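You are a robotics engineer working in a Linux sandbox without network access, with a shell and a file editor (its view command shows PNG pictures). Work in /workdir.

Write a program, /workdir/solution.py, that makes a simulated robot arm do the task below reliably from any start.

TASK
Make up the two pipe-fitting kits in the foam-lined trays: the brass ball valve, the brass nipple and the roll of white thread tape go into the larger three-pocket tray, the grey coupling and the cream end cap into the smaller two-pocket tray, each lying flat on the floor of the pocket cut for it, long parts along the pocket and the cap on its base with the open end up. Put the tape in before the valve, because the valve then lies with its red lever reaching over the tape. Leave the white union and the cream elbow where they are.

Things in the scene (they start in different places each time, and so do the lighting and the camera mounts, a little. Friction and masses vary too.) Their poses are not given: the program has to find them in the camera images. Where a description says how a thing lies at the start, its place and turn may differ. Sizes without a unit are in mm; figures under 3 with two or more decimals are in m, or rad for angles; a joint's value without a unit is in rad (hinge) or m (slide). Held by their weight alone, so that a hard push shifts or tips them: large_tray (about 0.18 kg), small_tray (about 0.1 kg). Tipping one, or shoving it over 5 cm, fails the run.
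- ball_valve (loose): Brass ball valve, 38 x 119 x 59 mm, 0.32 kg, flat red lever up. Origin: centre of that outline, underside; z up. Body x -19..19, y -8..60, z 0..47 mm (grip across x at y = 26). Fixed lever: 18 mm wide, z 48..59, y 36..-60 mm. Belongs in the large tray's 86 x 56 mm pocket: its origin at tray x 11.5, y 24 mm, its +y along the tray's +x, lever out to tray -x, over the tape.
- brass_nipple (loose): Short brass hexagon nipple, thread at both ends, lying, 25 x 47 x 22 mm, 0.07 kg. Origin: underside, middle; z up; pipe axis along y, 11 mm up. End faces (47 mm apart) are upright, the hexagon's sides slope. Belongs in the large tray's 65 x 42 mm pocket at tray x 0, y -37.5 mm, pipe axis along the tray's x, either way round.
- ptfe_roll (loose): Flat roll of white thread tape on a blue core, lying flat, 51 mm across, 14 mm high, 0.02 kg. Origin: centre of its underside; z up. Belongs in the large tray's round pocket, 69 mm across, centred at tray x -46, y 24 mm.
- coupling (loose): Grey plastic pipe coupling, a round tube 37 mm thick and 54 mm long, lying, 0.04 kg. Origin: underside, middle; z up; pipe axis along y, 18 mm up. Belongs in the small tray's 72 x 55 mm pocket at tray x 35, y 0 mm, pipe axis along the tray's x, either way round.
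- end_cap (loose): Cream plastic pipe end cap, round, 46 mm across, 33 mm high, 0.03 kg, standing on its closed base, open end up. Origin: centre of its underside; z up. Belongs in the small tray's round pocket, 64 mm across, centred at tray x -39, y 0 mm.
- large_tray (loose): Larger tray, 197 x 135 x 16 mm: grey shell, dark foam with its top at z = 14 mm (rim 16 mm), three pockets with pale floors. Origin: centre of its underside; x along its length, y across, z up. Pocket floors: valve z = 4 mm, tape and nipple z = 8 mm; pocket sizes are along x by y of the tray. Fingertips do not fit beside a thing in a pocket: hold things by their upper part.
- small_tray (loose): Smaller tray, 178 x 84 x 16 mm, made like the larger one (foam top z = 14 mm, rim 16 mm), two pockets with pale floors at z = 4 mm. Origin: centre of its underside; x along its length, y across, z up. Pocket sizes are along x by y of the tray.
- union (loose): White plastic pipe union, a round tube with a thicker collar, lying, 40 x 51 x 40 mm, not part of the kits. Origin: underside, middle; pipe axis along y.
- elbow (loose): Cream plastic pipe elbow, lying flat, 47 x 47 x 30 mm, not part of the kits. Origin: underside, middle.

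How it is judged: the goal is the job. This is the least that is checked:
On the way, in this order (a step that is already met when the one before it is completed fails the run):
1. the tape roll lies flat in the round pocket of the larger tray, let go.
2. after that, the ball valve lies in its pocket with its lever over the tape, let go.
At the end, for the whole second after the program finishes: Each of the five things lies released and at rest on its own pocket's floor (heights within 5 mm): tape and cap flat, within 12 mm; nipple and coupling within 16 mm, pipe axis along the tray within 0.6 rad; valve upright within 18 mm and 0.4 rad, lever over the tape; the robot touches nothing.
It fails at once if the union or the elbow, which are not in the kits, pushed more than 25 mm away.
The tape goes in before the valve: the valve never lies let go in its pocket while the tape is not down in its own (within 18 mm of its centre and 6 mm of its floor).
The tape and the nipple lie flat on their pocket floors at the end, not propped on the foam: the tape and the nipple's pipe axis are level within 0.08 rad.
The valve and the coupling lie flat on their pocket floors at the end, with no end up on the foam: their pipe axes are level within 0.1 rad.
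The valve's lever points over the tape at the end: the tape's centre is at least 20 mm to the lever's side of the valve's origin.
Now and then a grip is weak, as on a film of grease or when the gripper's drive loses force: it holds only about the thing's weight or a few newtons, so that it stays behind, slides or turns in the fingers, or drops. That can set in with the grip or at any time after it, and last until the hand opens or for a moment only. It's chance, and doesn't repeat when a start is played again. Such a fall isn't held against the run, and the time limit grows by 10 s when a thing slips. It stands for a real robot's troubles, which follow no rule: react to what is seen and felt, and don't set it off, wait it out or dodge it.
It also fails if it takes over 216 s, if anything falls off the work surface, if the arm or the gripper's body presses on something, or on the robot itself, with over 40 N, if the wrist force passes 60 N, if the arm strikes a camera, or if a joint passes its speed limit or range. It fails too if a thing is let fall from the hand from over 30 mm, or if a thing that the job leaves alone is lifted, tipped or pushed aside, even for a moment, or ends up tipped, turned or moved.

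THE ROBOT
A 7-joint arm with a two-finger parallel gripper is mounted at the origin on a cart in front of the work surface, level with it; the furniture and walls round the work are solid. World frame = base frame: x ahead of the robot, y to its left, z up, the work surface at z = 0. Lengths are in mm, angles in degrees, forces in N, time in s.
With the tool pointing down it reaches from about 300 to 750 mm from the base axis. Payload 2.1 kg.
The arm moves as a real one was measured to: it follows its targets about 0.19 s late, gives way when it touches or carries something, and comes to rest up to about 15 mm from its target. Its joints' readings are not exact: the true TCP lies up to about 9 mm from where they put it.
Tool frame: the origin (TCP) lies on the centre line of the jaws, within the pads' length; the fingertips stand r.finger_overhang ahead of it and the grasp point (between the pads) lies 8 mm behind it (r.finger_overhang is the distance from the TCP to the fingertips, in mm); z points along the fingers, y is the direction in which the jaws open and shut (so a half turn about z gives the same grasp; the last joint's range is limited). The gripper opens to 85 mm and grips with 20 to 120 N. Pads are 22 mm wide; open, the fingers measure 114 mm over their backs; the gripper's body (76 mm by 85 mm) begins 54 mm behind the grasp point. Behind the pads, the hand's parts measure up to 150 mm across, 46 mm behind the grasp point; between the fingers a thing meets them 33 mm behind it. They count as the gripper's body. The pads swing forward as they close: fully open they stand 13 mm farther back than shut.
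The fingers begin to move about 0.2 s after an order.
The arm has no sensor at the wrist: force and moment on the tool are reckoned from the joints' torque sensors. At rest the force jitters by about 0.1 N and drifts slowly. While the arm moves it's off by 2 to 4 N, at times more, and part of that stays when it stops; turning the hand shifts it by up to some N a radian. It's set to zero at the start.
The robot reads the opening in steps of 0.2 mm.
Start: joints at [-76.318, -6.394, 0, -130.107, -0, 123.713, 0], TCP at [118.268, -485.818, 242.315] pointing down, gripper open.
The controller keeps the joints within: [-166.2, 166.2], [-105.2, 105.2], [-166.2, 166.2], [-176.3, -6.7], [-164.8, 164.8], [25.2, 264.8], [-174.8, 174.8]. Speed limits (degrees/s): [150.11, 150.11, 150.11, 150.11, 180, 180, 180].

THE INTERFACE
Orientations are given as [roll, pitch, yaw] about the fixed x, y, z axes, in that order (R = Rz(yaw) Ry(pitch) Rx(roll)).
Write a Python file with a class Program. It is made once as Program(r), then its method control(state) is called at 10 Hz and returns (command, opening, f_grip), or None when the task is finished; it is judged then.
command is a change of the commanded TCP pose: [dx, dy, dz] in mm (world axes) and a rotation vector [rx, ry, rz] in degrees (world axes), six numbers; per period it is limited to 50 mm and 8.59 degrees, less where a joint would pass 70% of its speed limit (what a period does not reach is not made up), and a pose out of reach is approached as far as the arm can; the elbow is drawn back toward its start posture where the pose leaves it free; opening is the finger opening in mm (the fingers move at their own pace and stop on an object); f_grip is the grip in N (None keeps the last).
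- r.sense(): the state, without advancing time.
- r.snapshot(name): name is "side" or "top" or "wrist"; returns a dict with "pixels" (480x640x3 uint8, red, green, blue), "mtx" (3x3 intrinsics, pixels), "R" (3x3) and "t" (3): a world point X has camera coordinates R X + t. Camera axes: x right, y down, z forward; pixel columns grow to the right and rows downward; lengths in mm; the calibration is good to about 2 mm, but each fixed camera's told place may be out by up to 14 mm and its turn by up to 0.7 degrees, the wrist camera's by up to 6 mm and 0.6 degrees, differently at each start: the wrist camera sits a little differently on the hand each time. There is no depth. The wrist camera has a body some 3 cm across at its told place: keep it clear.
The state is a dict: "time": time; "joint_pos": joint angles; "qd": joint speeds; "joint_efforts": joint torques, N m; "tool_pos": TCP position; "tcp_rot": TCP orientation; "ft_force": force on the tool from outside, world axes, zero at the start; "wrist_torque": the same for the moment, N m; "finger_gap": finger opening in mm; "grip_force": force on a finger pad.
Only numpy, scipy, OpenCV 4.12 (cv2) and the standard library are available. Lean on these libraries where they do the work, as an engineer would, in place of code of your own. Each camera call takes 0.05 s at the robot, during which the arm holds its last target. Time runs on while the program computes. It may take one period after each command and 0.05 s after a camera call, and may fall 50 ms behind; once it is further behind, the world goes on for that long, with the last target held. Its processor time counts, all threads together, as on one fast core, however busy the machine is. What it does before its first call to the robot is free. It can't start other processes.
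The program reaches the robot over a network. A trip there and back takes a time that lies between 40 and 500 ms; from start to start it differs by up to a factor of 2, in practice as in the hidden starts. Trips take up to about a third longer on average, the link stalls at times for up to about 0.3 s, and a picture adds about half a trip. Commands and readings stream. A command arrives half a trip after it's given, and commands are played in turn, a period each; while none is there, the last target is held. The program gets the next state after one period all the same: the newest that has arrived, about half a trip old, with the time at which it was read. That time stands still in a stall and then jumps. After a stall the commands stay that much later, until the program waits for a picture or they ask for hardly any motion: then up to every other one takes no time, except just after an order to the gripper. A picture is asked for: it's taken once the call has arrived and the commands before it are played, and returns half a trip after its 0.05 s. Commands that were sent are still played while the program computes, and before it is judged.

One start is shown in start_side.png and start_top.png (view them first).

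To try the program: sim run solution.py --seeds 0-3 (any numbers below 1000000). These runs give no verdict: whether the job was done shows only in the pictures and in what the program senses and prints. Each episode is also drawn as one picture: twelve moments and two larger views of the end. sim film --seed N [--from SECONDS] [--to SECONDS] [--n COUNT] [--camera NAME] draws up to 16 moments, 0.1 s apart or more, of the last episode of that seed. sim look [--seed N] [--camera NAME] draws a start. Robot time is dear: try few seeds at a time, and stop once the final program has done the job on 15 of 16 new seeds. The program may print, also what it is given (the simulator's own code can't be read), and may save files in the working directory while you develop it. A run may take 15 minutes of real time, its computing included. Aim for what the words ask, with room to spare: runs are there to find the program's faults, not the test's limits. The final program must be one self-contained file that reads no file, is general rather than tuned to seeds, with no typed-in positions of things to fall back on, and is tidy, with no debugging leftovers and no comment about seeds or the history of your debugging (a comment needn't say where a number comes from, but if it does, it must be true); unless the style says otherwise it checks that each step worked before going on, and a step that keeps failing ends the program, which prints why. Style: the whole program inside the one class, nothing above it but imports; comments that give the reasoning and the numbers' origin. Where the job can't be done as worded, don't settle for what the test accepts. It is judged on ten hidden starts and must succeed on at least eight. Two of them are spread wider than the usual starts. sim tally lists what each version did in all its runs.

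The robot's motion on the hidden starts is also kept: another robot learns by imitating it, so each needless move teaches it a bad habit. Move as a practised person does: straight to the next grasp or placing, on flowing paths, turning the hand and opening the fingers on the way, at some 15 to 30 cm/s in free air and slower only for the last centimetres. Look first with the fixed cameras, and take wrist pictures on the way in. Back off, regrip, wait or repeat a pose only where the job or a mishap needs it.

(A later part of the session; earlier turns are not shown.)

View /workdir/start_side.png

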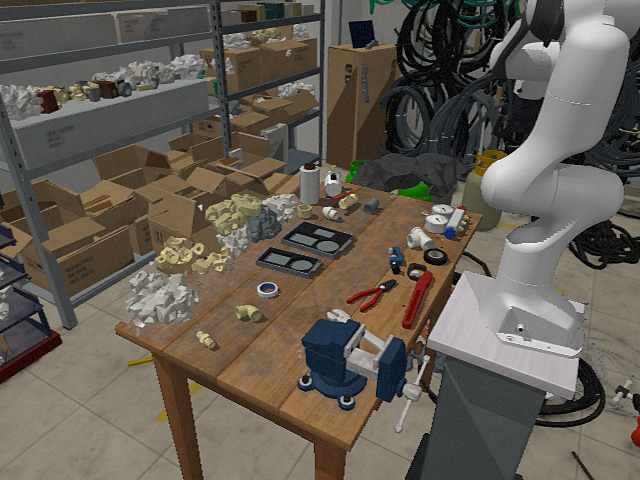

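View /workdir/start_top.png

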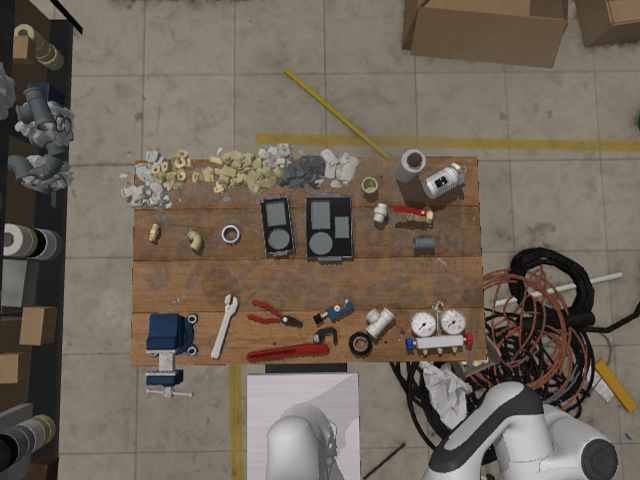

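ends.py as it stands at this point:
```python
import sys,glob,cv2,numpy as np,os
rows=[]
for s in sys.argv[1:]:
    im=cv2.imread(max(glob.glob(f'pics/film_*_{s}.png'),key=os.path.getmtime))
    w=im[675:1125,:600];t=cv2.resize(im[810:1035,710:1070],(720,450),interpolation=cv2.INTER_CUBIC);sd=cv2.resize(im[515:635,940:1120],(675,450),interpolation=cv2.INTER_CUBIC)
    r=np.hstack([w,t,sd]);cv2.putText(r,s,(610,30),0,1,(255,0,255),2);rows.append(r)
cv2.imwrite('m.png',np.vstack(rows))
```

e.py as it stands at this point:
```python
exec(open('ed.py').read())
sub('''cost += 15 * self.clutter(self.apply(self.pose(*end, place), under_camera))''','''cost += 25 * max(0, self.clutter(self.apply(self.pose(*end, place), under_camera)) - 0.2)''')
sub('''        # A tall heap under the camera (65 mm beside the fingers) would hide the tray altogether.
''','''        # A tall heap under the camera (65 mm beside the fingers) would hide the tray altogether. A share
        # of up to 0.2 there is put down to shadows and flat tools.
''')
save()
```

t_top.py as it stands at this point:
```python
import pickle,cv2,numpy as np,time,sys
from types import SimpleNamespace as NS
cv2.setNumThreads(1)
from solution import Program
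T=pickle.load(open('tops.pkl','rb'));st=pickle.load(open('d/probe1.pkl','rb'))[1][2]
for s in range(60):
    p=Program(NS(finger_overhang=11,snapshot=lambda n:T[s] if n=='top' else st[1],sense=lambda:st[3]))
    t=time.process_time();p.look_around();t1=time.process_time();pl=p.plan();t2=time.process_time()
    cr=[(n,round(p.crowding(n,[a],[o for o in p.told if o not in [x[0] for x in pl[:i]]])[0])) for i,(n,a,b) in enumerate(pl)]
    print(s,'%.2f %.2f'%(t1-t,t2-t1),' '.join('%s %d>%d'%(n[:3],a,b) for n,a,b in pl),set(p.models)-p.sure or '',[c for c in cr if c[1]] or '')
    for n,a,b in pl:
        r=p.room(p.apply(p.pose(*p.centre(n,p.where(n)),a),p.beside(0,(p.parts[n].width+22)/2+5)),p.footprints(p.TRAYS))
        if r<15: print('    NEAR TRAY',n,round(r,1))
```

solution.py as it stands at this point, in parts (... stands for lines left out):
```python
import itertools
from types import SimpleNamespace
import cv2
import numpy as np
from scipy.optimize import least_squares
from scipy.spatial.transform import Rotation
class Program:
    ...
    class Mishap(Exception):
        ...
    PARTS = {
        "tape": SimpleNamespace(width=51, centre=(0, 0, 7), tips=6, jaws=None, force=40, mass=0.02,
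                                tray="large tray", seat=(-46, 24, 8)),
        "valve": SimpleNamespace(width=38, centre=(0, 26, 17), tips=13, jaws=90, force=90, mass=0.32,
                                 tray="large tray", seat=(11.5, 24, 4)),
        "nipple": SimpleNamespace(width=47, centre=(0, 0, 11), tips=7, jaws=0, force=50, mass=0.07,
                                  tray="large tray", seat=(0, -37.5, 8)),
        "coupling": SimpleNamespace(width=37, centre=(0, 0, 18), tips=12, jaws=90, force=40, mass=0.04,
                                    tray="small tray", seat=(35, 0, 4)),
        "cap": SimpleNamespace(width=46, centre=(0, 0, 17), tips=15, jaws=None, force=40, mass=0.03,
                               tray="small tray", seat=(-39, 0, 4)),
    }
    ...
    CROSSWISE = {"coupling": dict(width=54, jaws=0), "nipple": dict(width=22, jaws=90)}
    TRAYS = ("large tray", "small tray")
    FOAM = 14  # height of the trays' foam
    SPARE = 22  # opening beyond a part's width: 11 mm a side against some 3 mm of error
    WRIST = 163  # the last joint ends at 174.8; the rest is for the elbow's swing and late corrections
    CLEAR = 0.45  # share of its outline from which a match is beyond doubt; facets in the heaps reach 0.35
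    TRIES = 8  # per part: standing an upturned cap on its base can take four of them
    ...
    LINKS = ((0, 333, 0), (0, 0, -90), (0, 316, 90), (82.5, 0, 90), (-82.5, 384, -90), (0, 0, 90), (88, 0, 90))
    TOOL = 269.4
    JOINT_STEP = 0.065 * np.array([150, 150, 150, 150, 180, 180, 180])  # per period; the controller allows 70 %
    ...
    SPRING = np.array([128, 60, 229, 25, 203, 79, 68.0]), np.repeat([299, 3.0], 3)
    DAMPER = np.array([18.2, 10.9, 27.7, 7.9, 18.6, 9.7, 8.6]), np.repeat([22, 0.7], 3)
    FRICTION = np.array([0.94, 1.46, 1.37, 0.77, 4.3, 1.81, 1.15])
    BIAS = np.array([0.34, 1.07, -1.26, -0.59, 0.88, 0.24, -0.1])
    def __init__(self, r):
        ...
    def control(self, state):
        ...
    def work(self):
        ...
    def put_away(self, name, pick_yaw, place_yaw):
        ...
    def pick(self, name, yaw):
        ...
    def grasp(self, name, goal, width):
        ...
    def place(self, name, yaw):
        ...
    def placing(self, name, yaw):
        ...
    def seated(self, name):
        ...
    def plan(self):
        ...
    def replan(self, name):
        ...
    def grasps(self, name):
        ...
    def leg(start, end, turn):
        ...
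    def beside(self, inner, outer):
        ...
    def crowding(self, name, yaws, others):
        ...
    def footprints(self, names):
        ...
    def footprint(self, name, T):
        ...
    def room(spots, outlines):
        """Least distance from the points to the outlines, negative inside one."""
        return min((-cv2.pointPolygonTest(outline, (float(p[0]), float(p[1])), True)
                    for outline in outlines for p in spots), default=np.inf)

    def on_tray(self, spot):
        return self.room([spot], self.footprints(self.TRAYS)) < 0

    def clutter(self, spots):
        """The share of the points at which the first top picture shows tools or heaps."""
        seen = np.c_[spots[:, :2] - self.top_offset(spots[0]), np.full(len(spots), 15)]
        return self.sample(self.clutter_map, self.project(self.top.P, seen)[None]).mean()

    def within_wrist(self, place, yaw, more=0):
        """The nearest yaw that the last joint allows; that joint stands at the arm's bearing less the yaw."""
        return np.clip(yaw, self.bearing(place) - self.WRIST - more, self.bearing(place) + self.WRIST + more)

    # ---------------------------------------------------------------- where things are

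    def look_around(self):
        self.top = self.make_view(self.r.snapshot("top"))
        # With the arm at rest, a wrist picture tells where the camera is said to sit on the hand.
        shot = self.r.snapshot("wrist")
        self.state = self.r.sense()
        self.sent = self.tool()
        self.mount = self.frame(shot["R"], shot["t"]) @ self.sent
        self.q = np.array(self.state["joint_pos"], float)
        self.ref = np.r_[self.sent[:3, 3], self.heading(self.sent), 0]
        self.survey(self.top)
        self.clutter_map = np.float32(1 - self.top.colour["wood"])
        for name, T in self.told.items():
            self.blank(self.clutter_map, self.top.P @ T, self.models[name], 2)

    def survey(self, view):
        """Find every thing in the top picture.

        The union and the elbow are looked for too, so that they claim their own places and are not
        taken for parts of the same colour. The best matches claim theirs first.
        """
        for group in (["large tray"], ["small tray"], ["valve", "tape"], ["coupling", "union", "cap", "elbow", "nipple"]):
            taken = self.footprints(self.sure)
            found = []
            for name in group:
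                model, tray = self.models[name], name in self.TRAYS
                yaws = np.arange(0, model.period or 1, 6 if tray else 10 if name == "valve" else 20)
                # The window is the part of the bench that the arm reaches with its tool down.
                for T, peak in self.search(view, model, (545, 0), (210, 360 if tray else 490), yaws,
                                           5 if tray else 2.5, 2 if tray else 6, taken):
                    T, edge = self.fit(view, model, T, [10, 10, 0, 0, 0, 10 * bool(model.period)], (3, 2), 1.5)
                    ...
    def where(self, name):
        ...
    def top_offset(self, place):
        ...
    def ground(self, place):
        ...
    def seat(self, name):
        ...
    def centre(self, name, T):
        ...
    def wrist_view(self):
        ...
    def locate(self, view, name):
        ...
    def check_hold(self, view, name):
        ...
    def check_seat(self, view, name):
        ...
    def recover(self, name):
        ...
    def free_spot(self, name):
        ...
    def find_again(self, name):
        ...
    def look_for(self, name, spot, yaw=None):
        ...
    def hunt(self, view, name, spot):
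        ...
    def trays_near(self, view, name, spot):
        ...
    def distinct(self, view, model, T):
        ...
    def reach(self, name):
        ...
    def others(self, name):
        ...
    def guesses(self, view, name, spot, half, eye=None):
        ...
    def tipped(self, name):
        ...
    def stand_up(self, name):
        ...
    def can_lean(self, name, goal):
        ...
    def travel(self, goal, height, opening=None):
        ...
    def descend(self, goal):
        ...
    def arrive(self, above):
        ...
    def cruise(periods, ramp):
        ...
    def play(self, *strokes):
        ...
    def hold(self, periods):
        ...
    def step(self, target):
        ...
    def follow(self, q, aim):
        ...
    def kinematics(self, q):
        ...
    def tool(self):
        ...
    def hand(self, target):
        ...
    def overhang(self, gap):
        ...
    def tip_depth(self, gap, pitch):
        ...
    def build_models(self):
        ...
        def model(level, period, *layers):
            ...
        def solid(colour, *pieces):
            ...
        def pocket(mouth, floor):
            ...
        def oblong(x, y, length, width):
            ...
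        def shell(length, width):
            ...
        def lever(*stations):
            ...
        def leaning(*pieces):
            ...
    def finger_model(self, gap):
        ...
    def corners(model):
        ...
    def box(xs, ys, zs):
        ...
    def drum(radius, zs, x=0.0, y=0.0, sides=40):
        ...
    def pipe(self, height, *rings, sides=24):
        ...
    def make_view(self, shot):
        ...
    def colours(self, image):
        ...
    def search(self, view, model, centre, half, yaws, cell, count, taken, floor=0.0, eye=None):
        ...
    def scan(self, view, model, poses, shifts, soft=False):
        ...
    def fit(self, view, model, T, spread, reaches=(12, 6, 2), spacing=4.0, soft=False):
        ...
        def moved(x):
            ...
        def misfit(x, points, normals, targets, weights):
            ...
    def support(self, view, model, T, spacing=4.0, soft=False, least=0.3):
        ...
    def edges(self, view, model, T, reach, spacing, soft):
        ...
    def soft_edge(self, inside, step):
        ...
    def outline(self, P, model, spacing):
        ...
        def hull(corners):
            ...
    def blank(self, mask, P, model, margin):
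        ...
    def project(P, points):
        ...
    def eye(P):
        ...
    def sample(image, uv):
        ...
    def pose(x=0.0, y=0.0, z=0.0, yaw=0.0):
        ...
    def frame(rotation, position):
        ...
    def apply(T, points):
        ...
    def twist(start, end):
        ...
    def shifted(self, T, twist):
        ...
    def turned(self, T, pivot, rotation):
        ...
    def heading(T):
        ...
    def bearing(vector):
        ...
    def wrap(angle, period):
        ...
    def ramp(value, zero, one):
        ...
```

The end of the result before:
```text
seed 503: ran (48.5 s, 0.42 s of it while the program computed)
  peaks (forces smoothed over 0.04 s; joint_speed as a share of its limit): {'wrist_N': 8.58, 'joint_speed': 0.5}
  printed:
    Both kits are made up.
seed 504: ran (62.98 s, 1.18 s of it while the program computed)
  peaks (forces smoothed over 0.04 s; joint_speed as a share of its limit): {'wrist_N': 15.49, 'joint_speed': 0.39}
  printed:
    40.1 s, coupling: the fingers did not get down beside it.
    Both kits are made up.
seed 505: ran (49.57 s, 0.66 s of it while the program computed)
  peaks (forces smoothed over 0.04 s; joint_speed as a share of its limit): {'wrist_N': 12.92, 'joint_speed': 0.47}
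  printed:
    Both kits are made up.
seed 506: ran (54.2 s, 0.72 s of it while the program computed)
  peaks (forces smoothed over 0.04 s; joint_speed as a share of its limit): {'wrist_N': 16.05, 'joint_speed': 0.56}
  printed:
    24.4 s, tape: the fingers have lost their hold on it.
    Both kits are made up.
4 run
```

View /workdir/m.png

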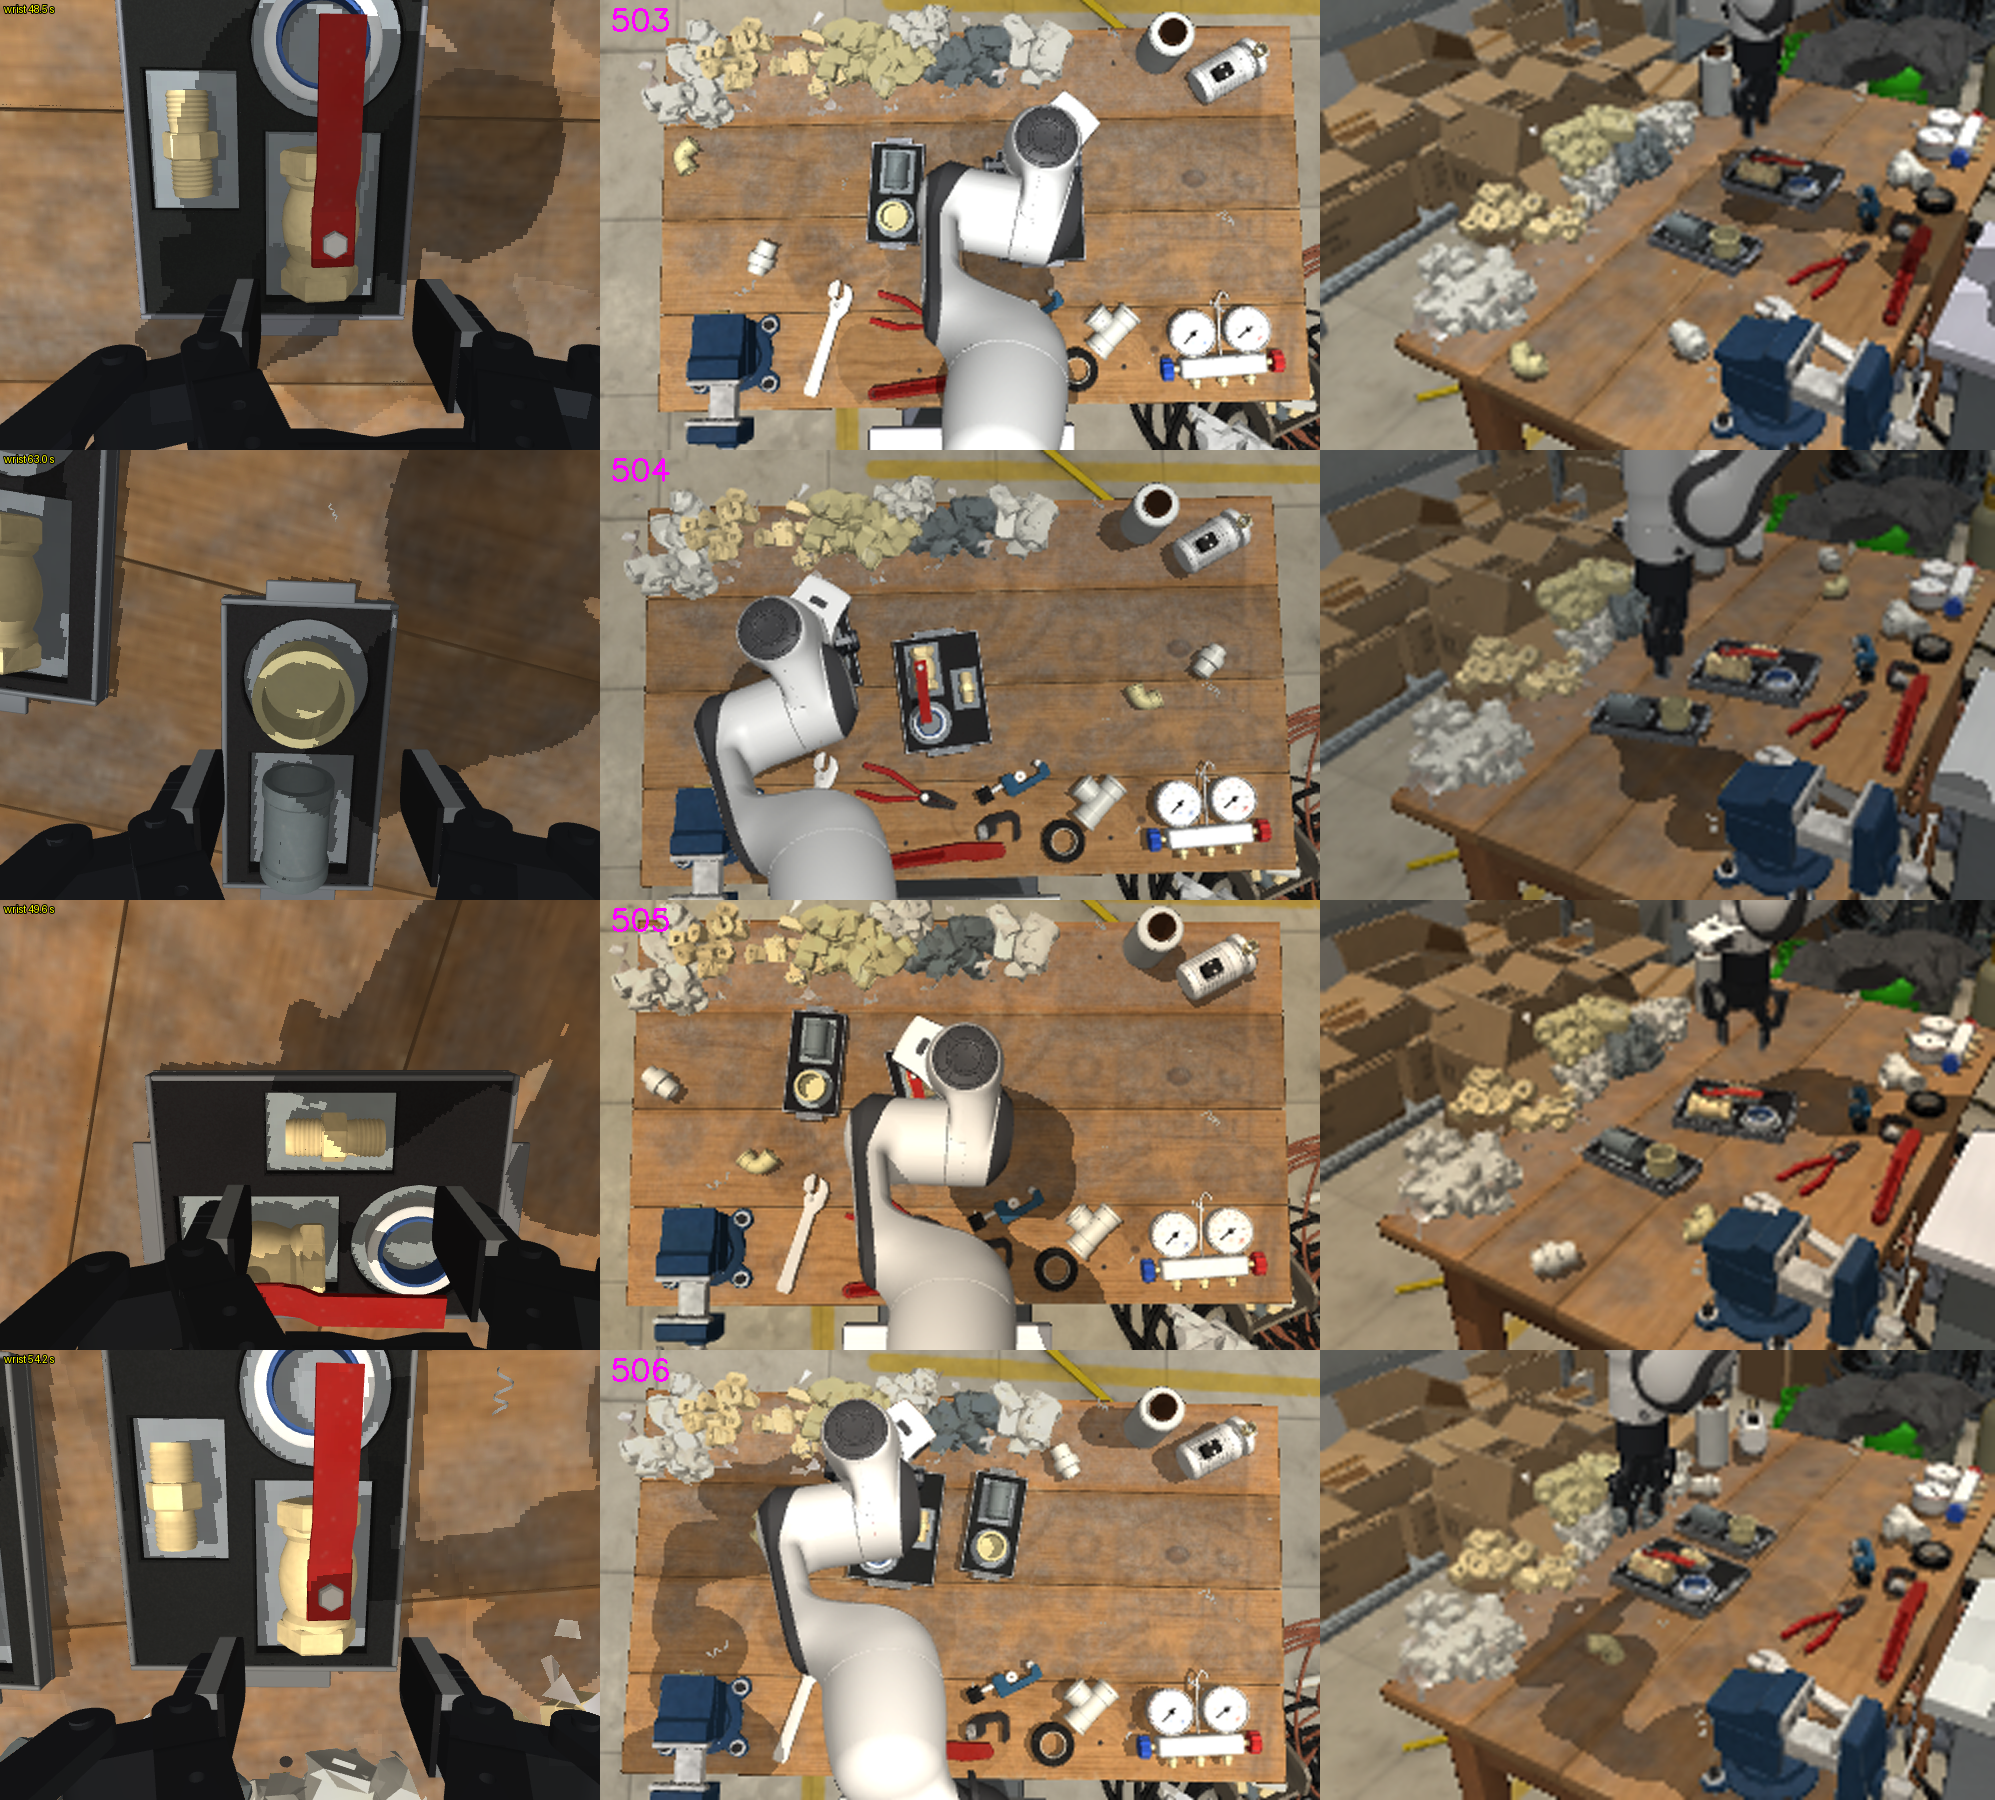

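```bash
cd /workdir && a=$(sim film --seed 504 --from 36.5 --to 45.3 --n 12 --camera wrist | awk '{print $2}'); cp $a m2.png; sim run solution.py --seeds 507-510 2>&1 | grep -v drawn; python3 ends.py 507 508 509 510
```

View /workdir/m2.png

View /workdir/m.png

```text
seed 507: ran (48.61 s, 0.79 s of it while the program computed)
  peaks (forces smoothed over 0.04 s; joint_speed as a share of its limit): {'wrist_N': 6.91, 'joint_speed': 0.53}
  printed:
    Both kits are made up.
seed 508: ran (49.29 s, 2.36 s of it while the program computed)
  peaks (forces smoothed over 0.04 s; joint_speed as a share of its limit): {'wrist_N': 44.9, 'joint_speed': 0.29}
  printed:
    8.1 s, nipple: the fingers did not get down beside it.
    14.1 s, nipple: the fingers did not get down beside it.
    19.7 s, nipple: the fingers did not get down beside it.
    25.2 s, nipple: the fingers did not get down beside it.
    30.7 s, nipple: the fingers did not get down beside it.
    36.2 s, nipple: the fingers did not get down beside it.
    41.7 s, nipple: the fingers did not get down beside it.
    47.2 s, nipple: the fingers did not get down beside it.
    Stopping: the nipple could not be put in its pocket.
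seed 509: ran (50.49 s, 1.15 s of it while the program computed)
  peaks (forces smoothed over 0.04 s; joint_speed as a share of its limit): {'wrist_N': 16.24, 'joint_speed': 0.5}
  printed:
    Both kits are made up.
seed 510: ran (60.14 s, 1.37 s of it while the program computed)
  peaks (forces smoothed over 0.04 s; joint_speed as a share of its limit): {'wrist_N': 13.79, 'joint_speed': 0.5}
  printed:
    Both kits are made up.
4 run
```

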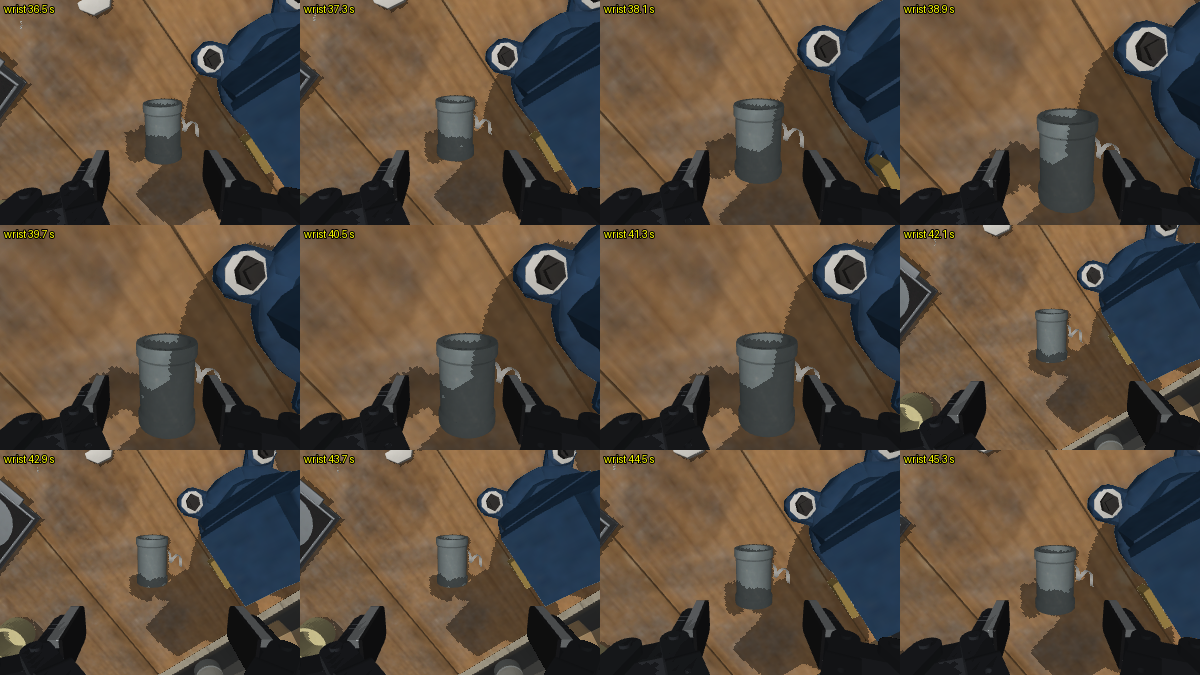

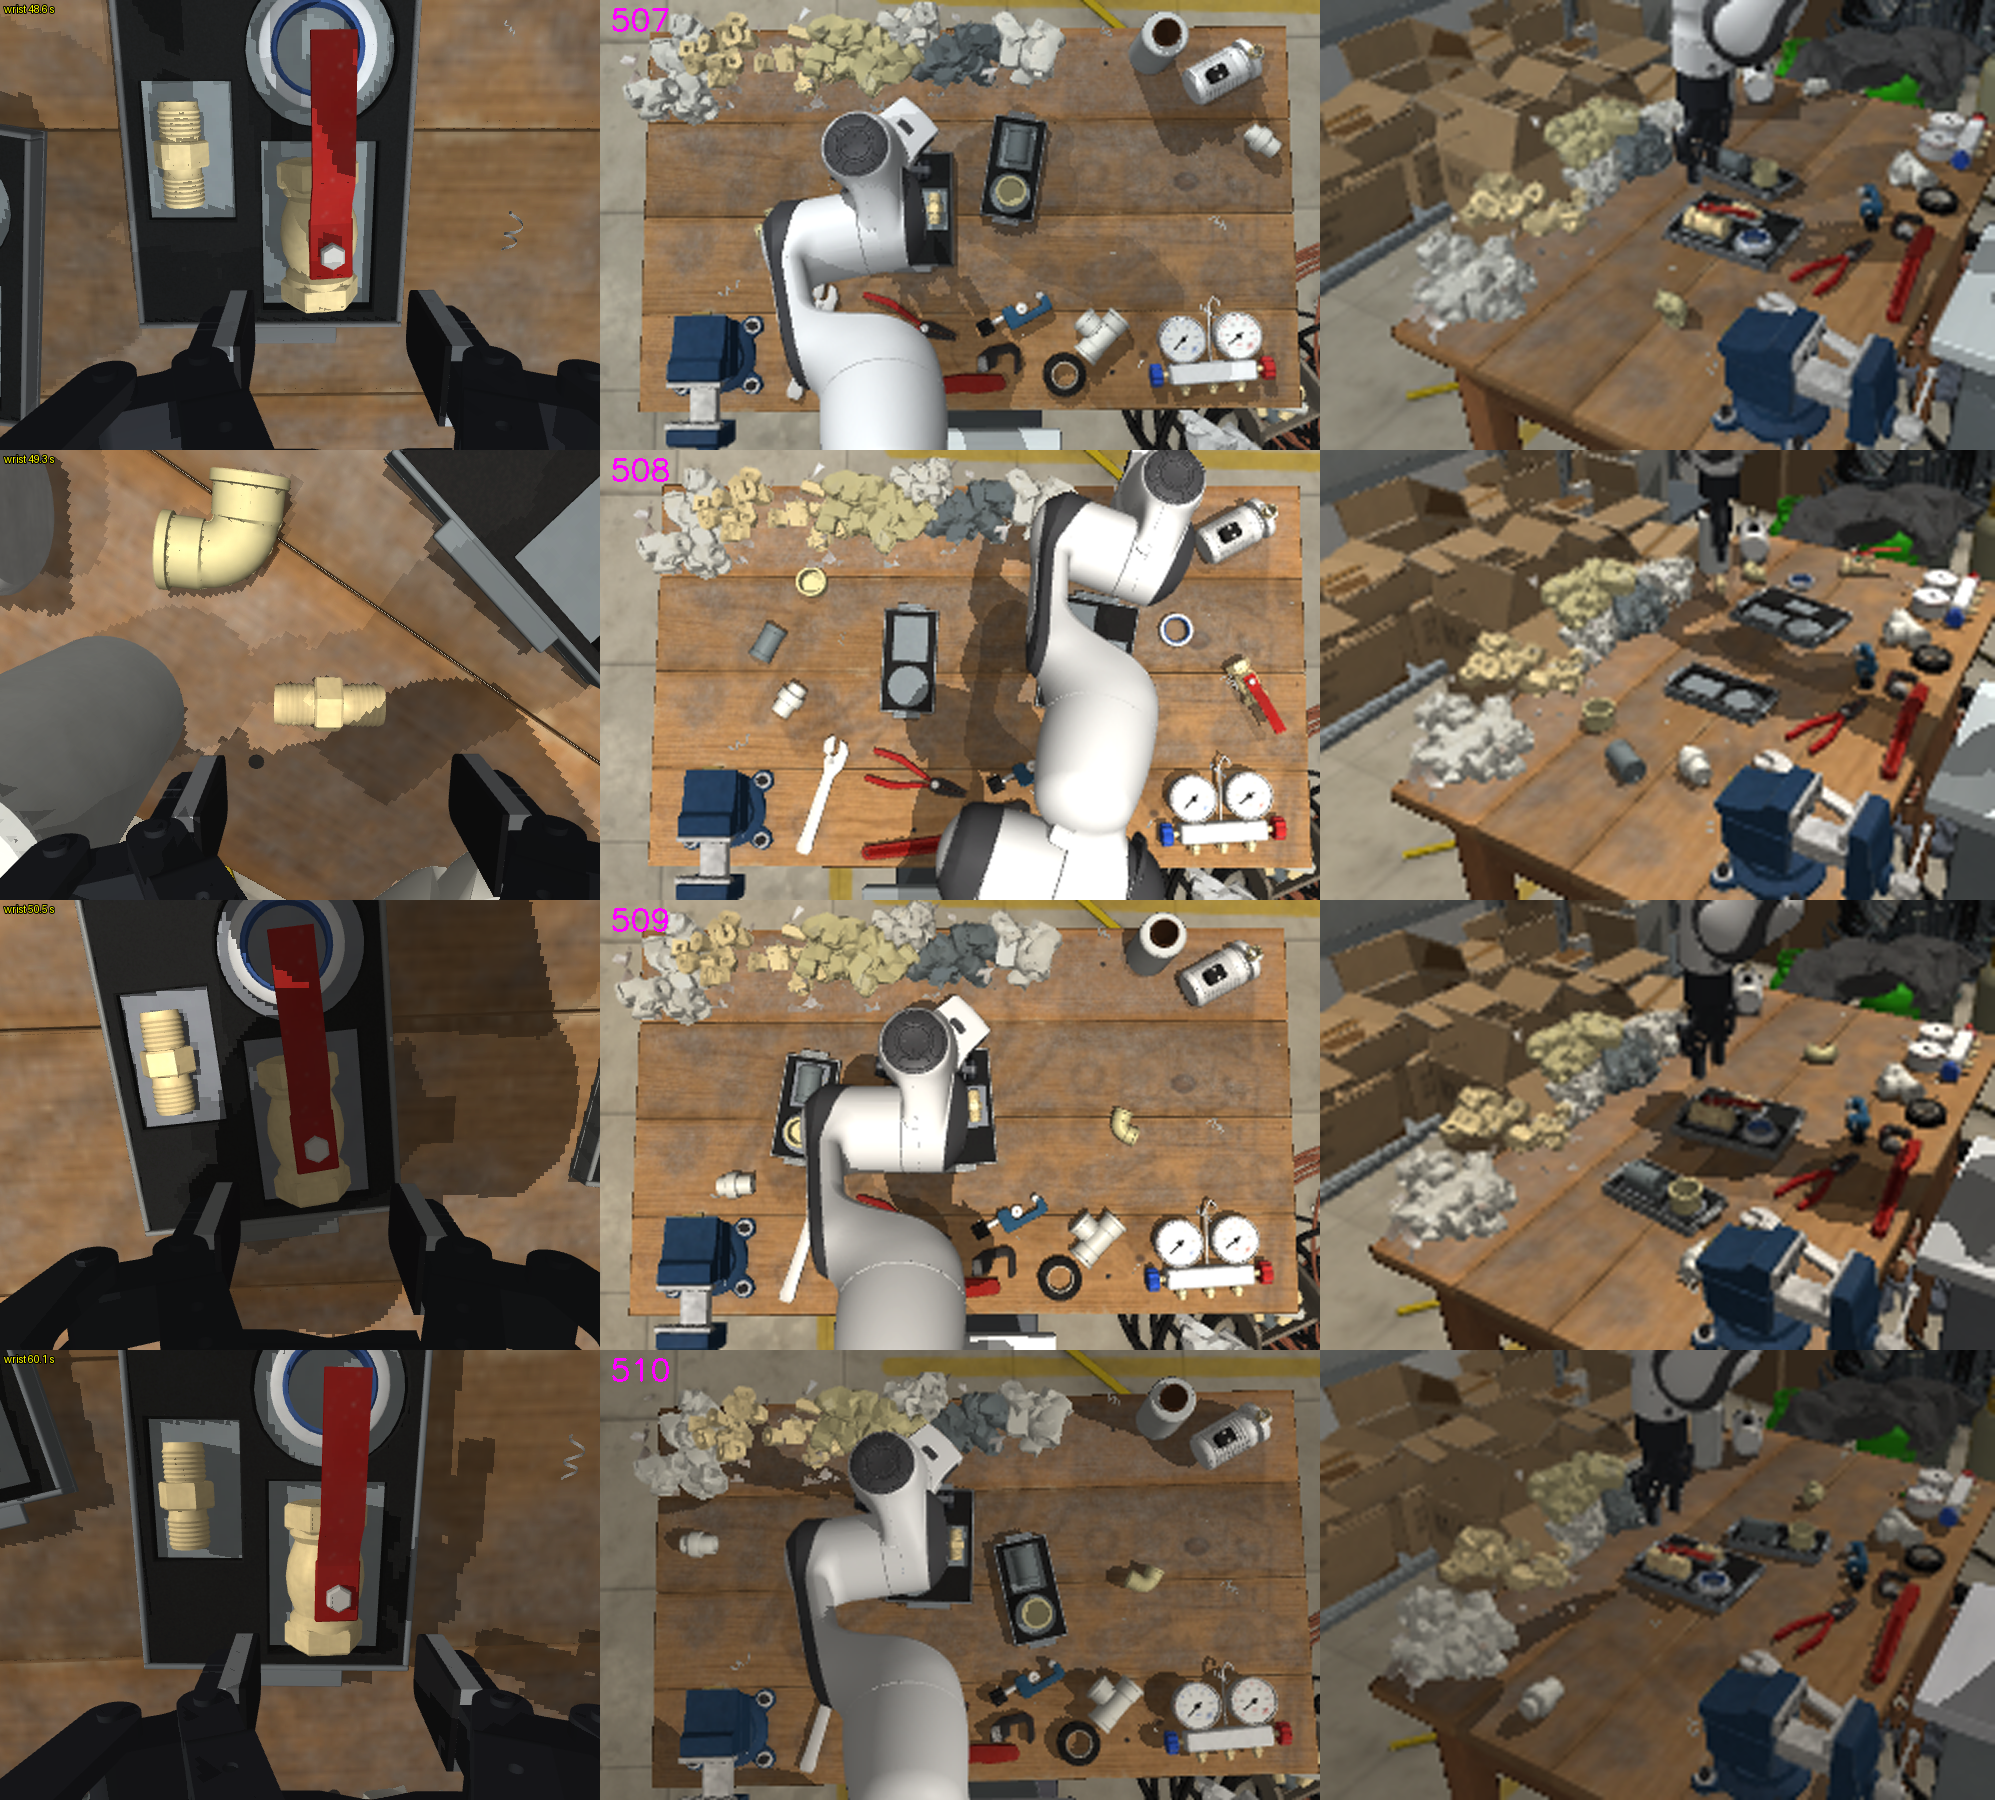

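```bash
cd /workdir && cp solution.py sol_v6.py; cat > grab.py <<'E'
import pickle,time
class Program:
    def __init__(s,r): s.r=r
    def control(s,st):
        f='d/top%d.pkl'%(time.time()*100%1e8);pickle.dump(s.r.snapshot('top'),open(f,'wb'));print(f)
E
sim run grab.py --seeds 504,508 | grep "d/top\|ran"
cat > e.py <<'E'
exec(open('ed.py').read())
sub('''        for name, T in self.told.items():
            self.blank(self.clutter_map, self.top.P @ T, self.models[name], 2)
''','''        for name, T in self.told.items():
            self.blank(self.clutter_map, self.top.P @ T, self.models[name], 2)
        self.bulk_map = self.find_bulk(self.top)

    def find_bulk(self, view):
        """For each pixel, how many mm it lies inside a bulky thing on the bench (negative outside).

        One picture gives no heights, so whatever is over 45 mm wide is taken to stand as high as the
        hand's knuckles: the vice, the cans and the heaps, but not the flat tools.
        """
        pixel = 1 / np.linalg.norm(np.diff(self.project(view.P, self.box([545], [0, 1], [0])), axis=0))
        disc = cv2.getStructuringElement(cv2.MORPH_ELLIPSE, (int(22.5 / pixel) * 2 + 1,) * 2)
        bare = np.uint8(cv2.blur(self.clutter_map, (3, 3)) < 0.5)
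        patches, _ = cv2.findContours(cv2.erode(bare, None), cv2.RETR_EXTERNAL, cv2.CHAIN_APPROX_SIMPLE)
        bench = cv2.fillConvexPoly(np.zeros_like(bare), cv2.convexHull(max(patches, key=cv2.contourArea)), 1)
        bulk = cv2.morphologyEx(bench * (1 - bare), cv2.MORPH_OPEN, disc)
        inside, outside = (cv2.distanceTransform(mask, cv2.DIST_L2, 5) for mask in (bulk, 1 - bulk))
        return np.float32(pixel) * (inside - outside)
''')
rep('''    def clutter(self, spots):''','''    def within_wrist''','''    def from_top(self, picture, spots):
        """What a map of the first top picture holds at some points of the bench."""
        seen = np.c_[spots[:, :2] - self.top_offset(spots[0]), np.full(len(spots), 15)]
        return self.sample(picture, self.project(self.top.P, seen)[None])

    def clutter(self, spots):
        """The share of the points at which there are tools or heaps."""
        return self.from_top(self.clutter_map, spots).mean()

    def intrusion(self, spot, yaw):
        """How far the lowered hand, with 8 mm to spare, would reach into something bulky."""
        knuckles = self.box([-20, 0, 20], [-75, -55, 55, 75], [0])
        body = self.box([-38, 38], [-42, 0, 42], [0])
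        camera = self.box([-80, -60], [-15, 15], [0])
        outline = self.apply(self.pose(*spot[:2], 0, yaw), np.vstack([knuckles, body, camera]))
        return max(0, self.from_top(self.bulk_map, outline).max() + 8)

''')
save()
E
python3 e.py; cat > t_o.py <<'E'
import pickle,cv2,numpy as np,sys,glob,os
from types import SimpleNamespace as NS
from solution import Program
T=pickle.load(open('tops.pkl','rb'));st=pickle.load(open('d/probe1.pkl','rb'))[1][2]
tops={f:pickle.load(open(f,'rb')) for f in sorted(glob.glob('d/top*.pkl'))};tops.update({s:T[s] for s in range(60)});ims=[]
for s,top in tops.items():
    p=Program(NS(finger_overhang=11,snapshot=lambda n:top if n=='top' else st[1],sense=lambda:st[3]));p.look_around();pl=p.plan()
    im=top['pixels'][...,::-1].copy();cs,_=cv2.findContours(np.uint8(p.bulk_map>0),cv2.RETR_LIST,cv2.CHAIN_APPROX_NONE);cv2.drawContours(im,cs,-1,(255,0,255),1);hit=0
    for n,a,b in pl:
        st_,en=p.centre(n,p.where(n)),p.centre(n,p.seat(n));i,j=p.intrusion(st_,a),p.intrusion(en,b);cw=p.parts[n].jaws!=p.PARTS[n].jaws
        if (i or j or cw) and n in p.sure:
            print(s,n,st_[:2].round(),round(a),'pick %.0f (across %.0f) place %.0f'%(i,min(p.intrusion(st_,a+90),p.intrusion(st_,a-90)),j),'CROSS' if cw else '');hit=1
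            u=p.project(p.top.P,p.apply(p.pose(*st_[:2],15,a),[[0,-75,0],[0,75,0],[0,0,0],[-80,0,0]]));cv2.polylines(im,[np.int32(u)],False,(0,255,0),1)
    if hit: cv2.putText(im,str(s)[-7:],(125,365),0,.6,(0,255,255),2);ims.append(cv2.resize(im[135:375,115:485],None,fx=1.35,fy=1.35))
ims=ims[:20];ims+=[ims[0]*0]*3
cv2.imwrite('m.png',np.vstack([np.hstack(ims[i:i+4]) for i in range(0,len(ims)-3,4)]))
E
python3 t_o.py
```

View /workdir/m.png

```text
seed 504: ran (2.07 s)
    d/top22716368.pkl
seed 508: ran (1.83 s)
    d/top22716356.pkl
d/top22716356.pkl nipple [ 653. -222.] 31 pick 21 (across 0) place 0 
d/top22716368.pkl coupling [390. 346.] 55 pick 25 (across 0) place 0 
0 coupling [582. 387.] -48 pick 17 (across 0) place 0 
4 tape [ 676. -129.] 0 pick 15 (across 36) place 0 
7 tape [644. 344.] 45 pick 12 (across 37) place 0 
8 valve [ 442. -479.] -89 pick 1 (across 37) place 0 
9 nipple [636. 158.] -88 pick 26 (across 0) place 0 
9 coupling [ 613. -315.] 18 pick 4 (across 0) place 0 
10 coupling [683. 180.] 16 pick 36 (across 45) place 0 
11 coupling [ 702. -160.] -10 pick 32 (across 28) place 0 
12 cap [ 582. -398.] -75 pick 7 (across 0) place 0 
12 coupling [388. 420.] 80 pick 34 (across 8) place 0 
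13 cap [ 671. -222.] 15 pick 6 (across 0) place 0 
13 nipple [408. 380.] 9 pick 26 (across 24) place 0 
14 cap [ 620. -336.] -90 pick 9 (across 6) place 0 
15 valve [415. 362.] 102 pick 12 (across 0) place 0 
16 coupling [ 616. -315.] 70 pick 4 (across 0) place 0 
17 nipple [ 663. -122.] -11 pick 6 (across 40) place 0 
18 coupling [ 651. -160.] -3 pick 1 (across 22) place 0 
20 nipple [411. 322.] -99 pick 3 (across 0) place 0 
20 coupling [ 393. -360.] -17 pick 20 (across 16) place 0 
21 nipple [ 645. -258.] 44 pick 12 (across 0) place 0 
21 coupling [ 672. -184.] 69 pick 1 (across 29) place 0 
23 tape [ 649. -292.] 45 pick 11 (across 2) place 0 
23 nipple [400. 373.] 128 pick 10 (across 10) place 0 
24 nipple [ 364. -293.] 4 pick 16 (across 23) place 0 
25 tape [ 376. -296.] 75 pick 3 (across 3) place 0 
25 cap [674. 206.] 15 pick 28 (across 34) place 0 
26 tape [ 591. -416.] 75 pick 1 (across 0) place 0 
26 coupling [572. 423.] 77 pick 15 (across 0) place 0 
27 nipple [ 649. -272.] 23 pick 0 (across 0) place 0 
27 valve [601. 435.] 71 pick 39 (across 11) place 0 
29 nipple [ 680. -211.] -61 pick 12 (across 1) place 0 
29 coupling [398. 300.] -2 pick 7 (across 6) place 0 
29 valve [ 382. -377.] -91 pick 24 (across 0) place 0 
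30 nipple [ 682. -246.] -118 pick 32 (across 0) place 0 
31 nipple [651. -82.] 61 pick 27 (across 11) place 0 
31 tape [ 465. -450.] 75 pick 17 (across 13) place 0 
32 nipple [ 660. -274.] -172 pick 8 (across 15) place 0 
32 cap [595. 380.] 0 pick 1 (across 31) place 0 
33 cap [363. 291.] 15 pick 19 (across 10) place 0 
33 nipple [ 689. -224.] 29 pick 19 (across 7) place 0 
34 cap [ 676. -198.] 15 pick 6 (across 13) place 0 
35 coupling [ 645. -302.] -127 pick 12 (across 0) place 0 
37 coupling [ 644. -316.] 12 pick 28 (across 21) place 0 
38 valve [659. 290.] -57 pick 12 (across 15) place 0 
39 tape [ 646. -318.] -15 pick 11 (across 25) place 0 
42 tape [395. 359.] -75 pick 27 (across 4) place 0 
43 cap [642. 340.] 15 pick 22 (across 18) place 0 
44 tape [600. 375.] -30 pick 19 (across 16) place 0 
45 nipple [574. 344.] -67 pick 1 (across 0) place 0 
46 nipple [650. 230.] 102 pick 23 (across 1) place 0 
46 valve [ 656. -171.] 83 pick 9 (across 4) place 0 
47 nipple [380. 270.] 33 pick 7 (across 0) place 0 
49 valve [660. 233.] 60 pick 32 (across 0) place 0 
51 nipple [644. 299.] -7 pick 2 (across 0) place 0 
52 coupling [671. 200.] 38 pick 36 (across 25) place 0 
53 nipple [618. 336.] -72 pick 9 (across 4) place 0 
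55 valve [626. 323.] 156 pick 22 (across 0) place 0 
56 nipple [576. 346.] -45 pick 8 (across 0) place 0 
57 coupling [ 610. -337.] 45 pick 20 (across 0) place 0
```

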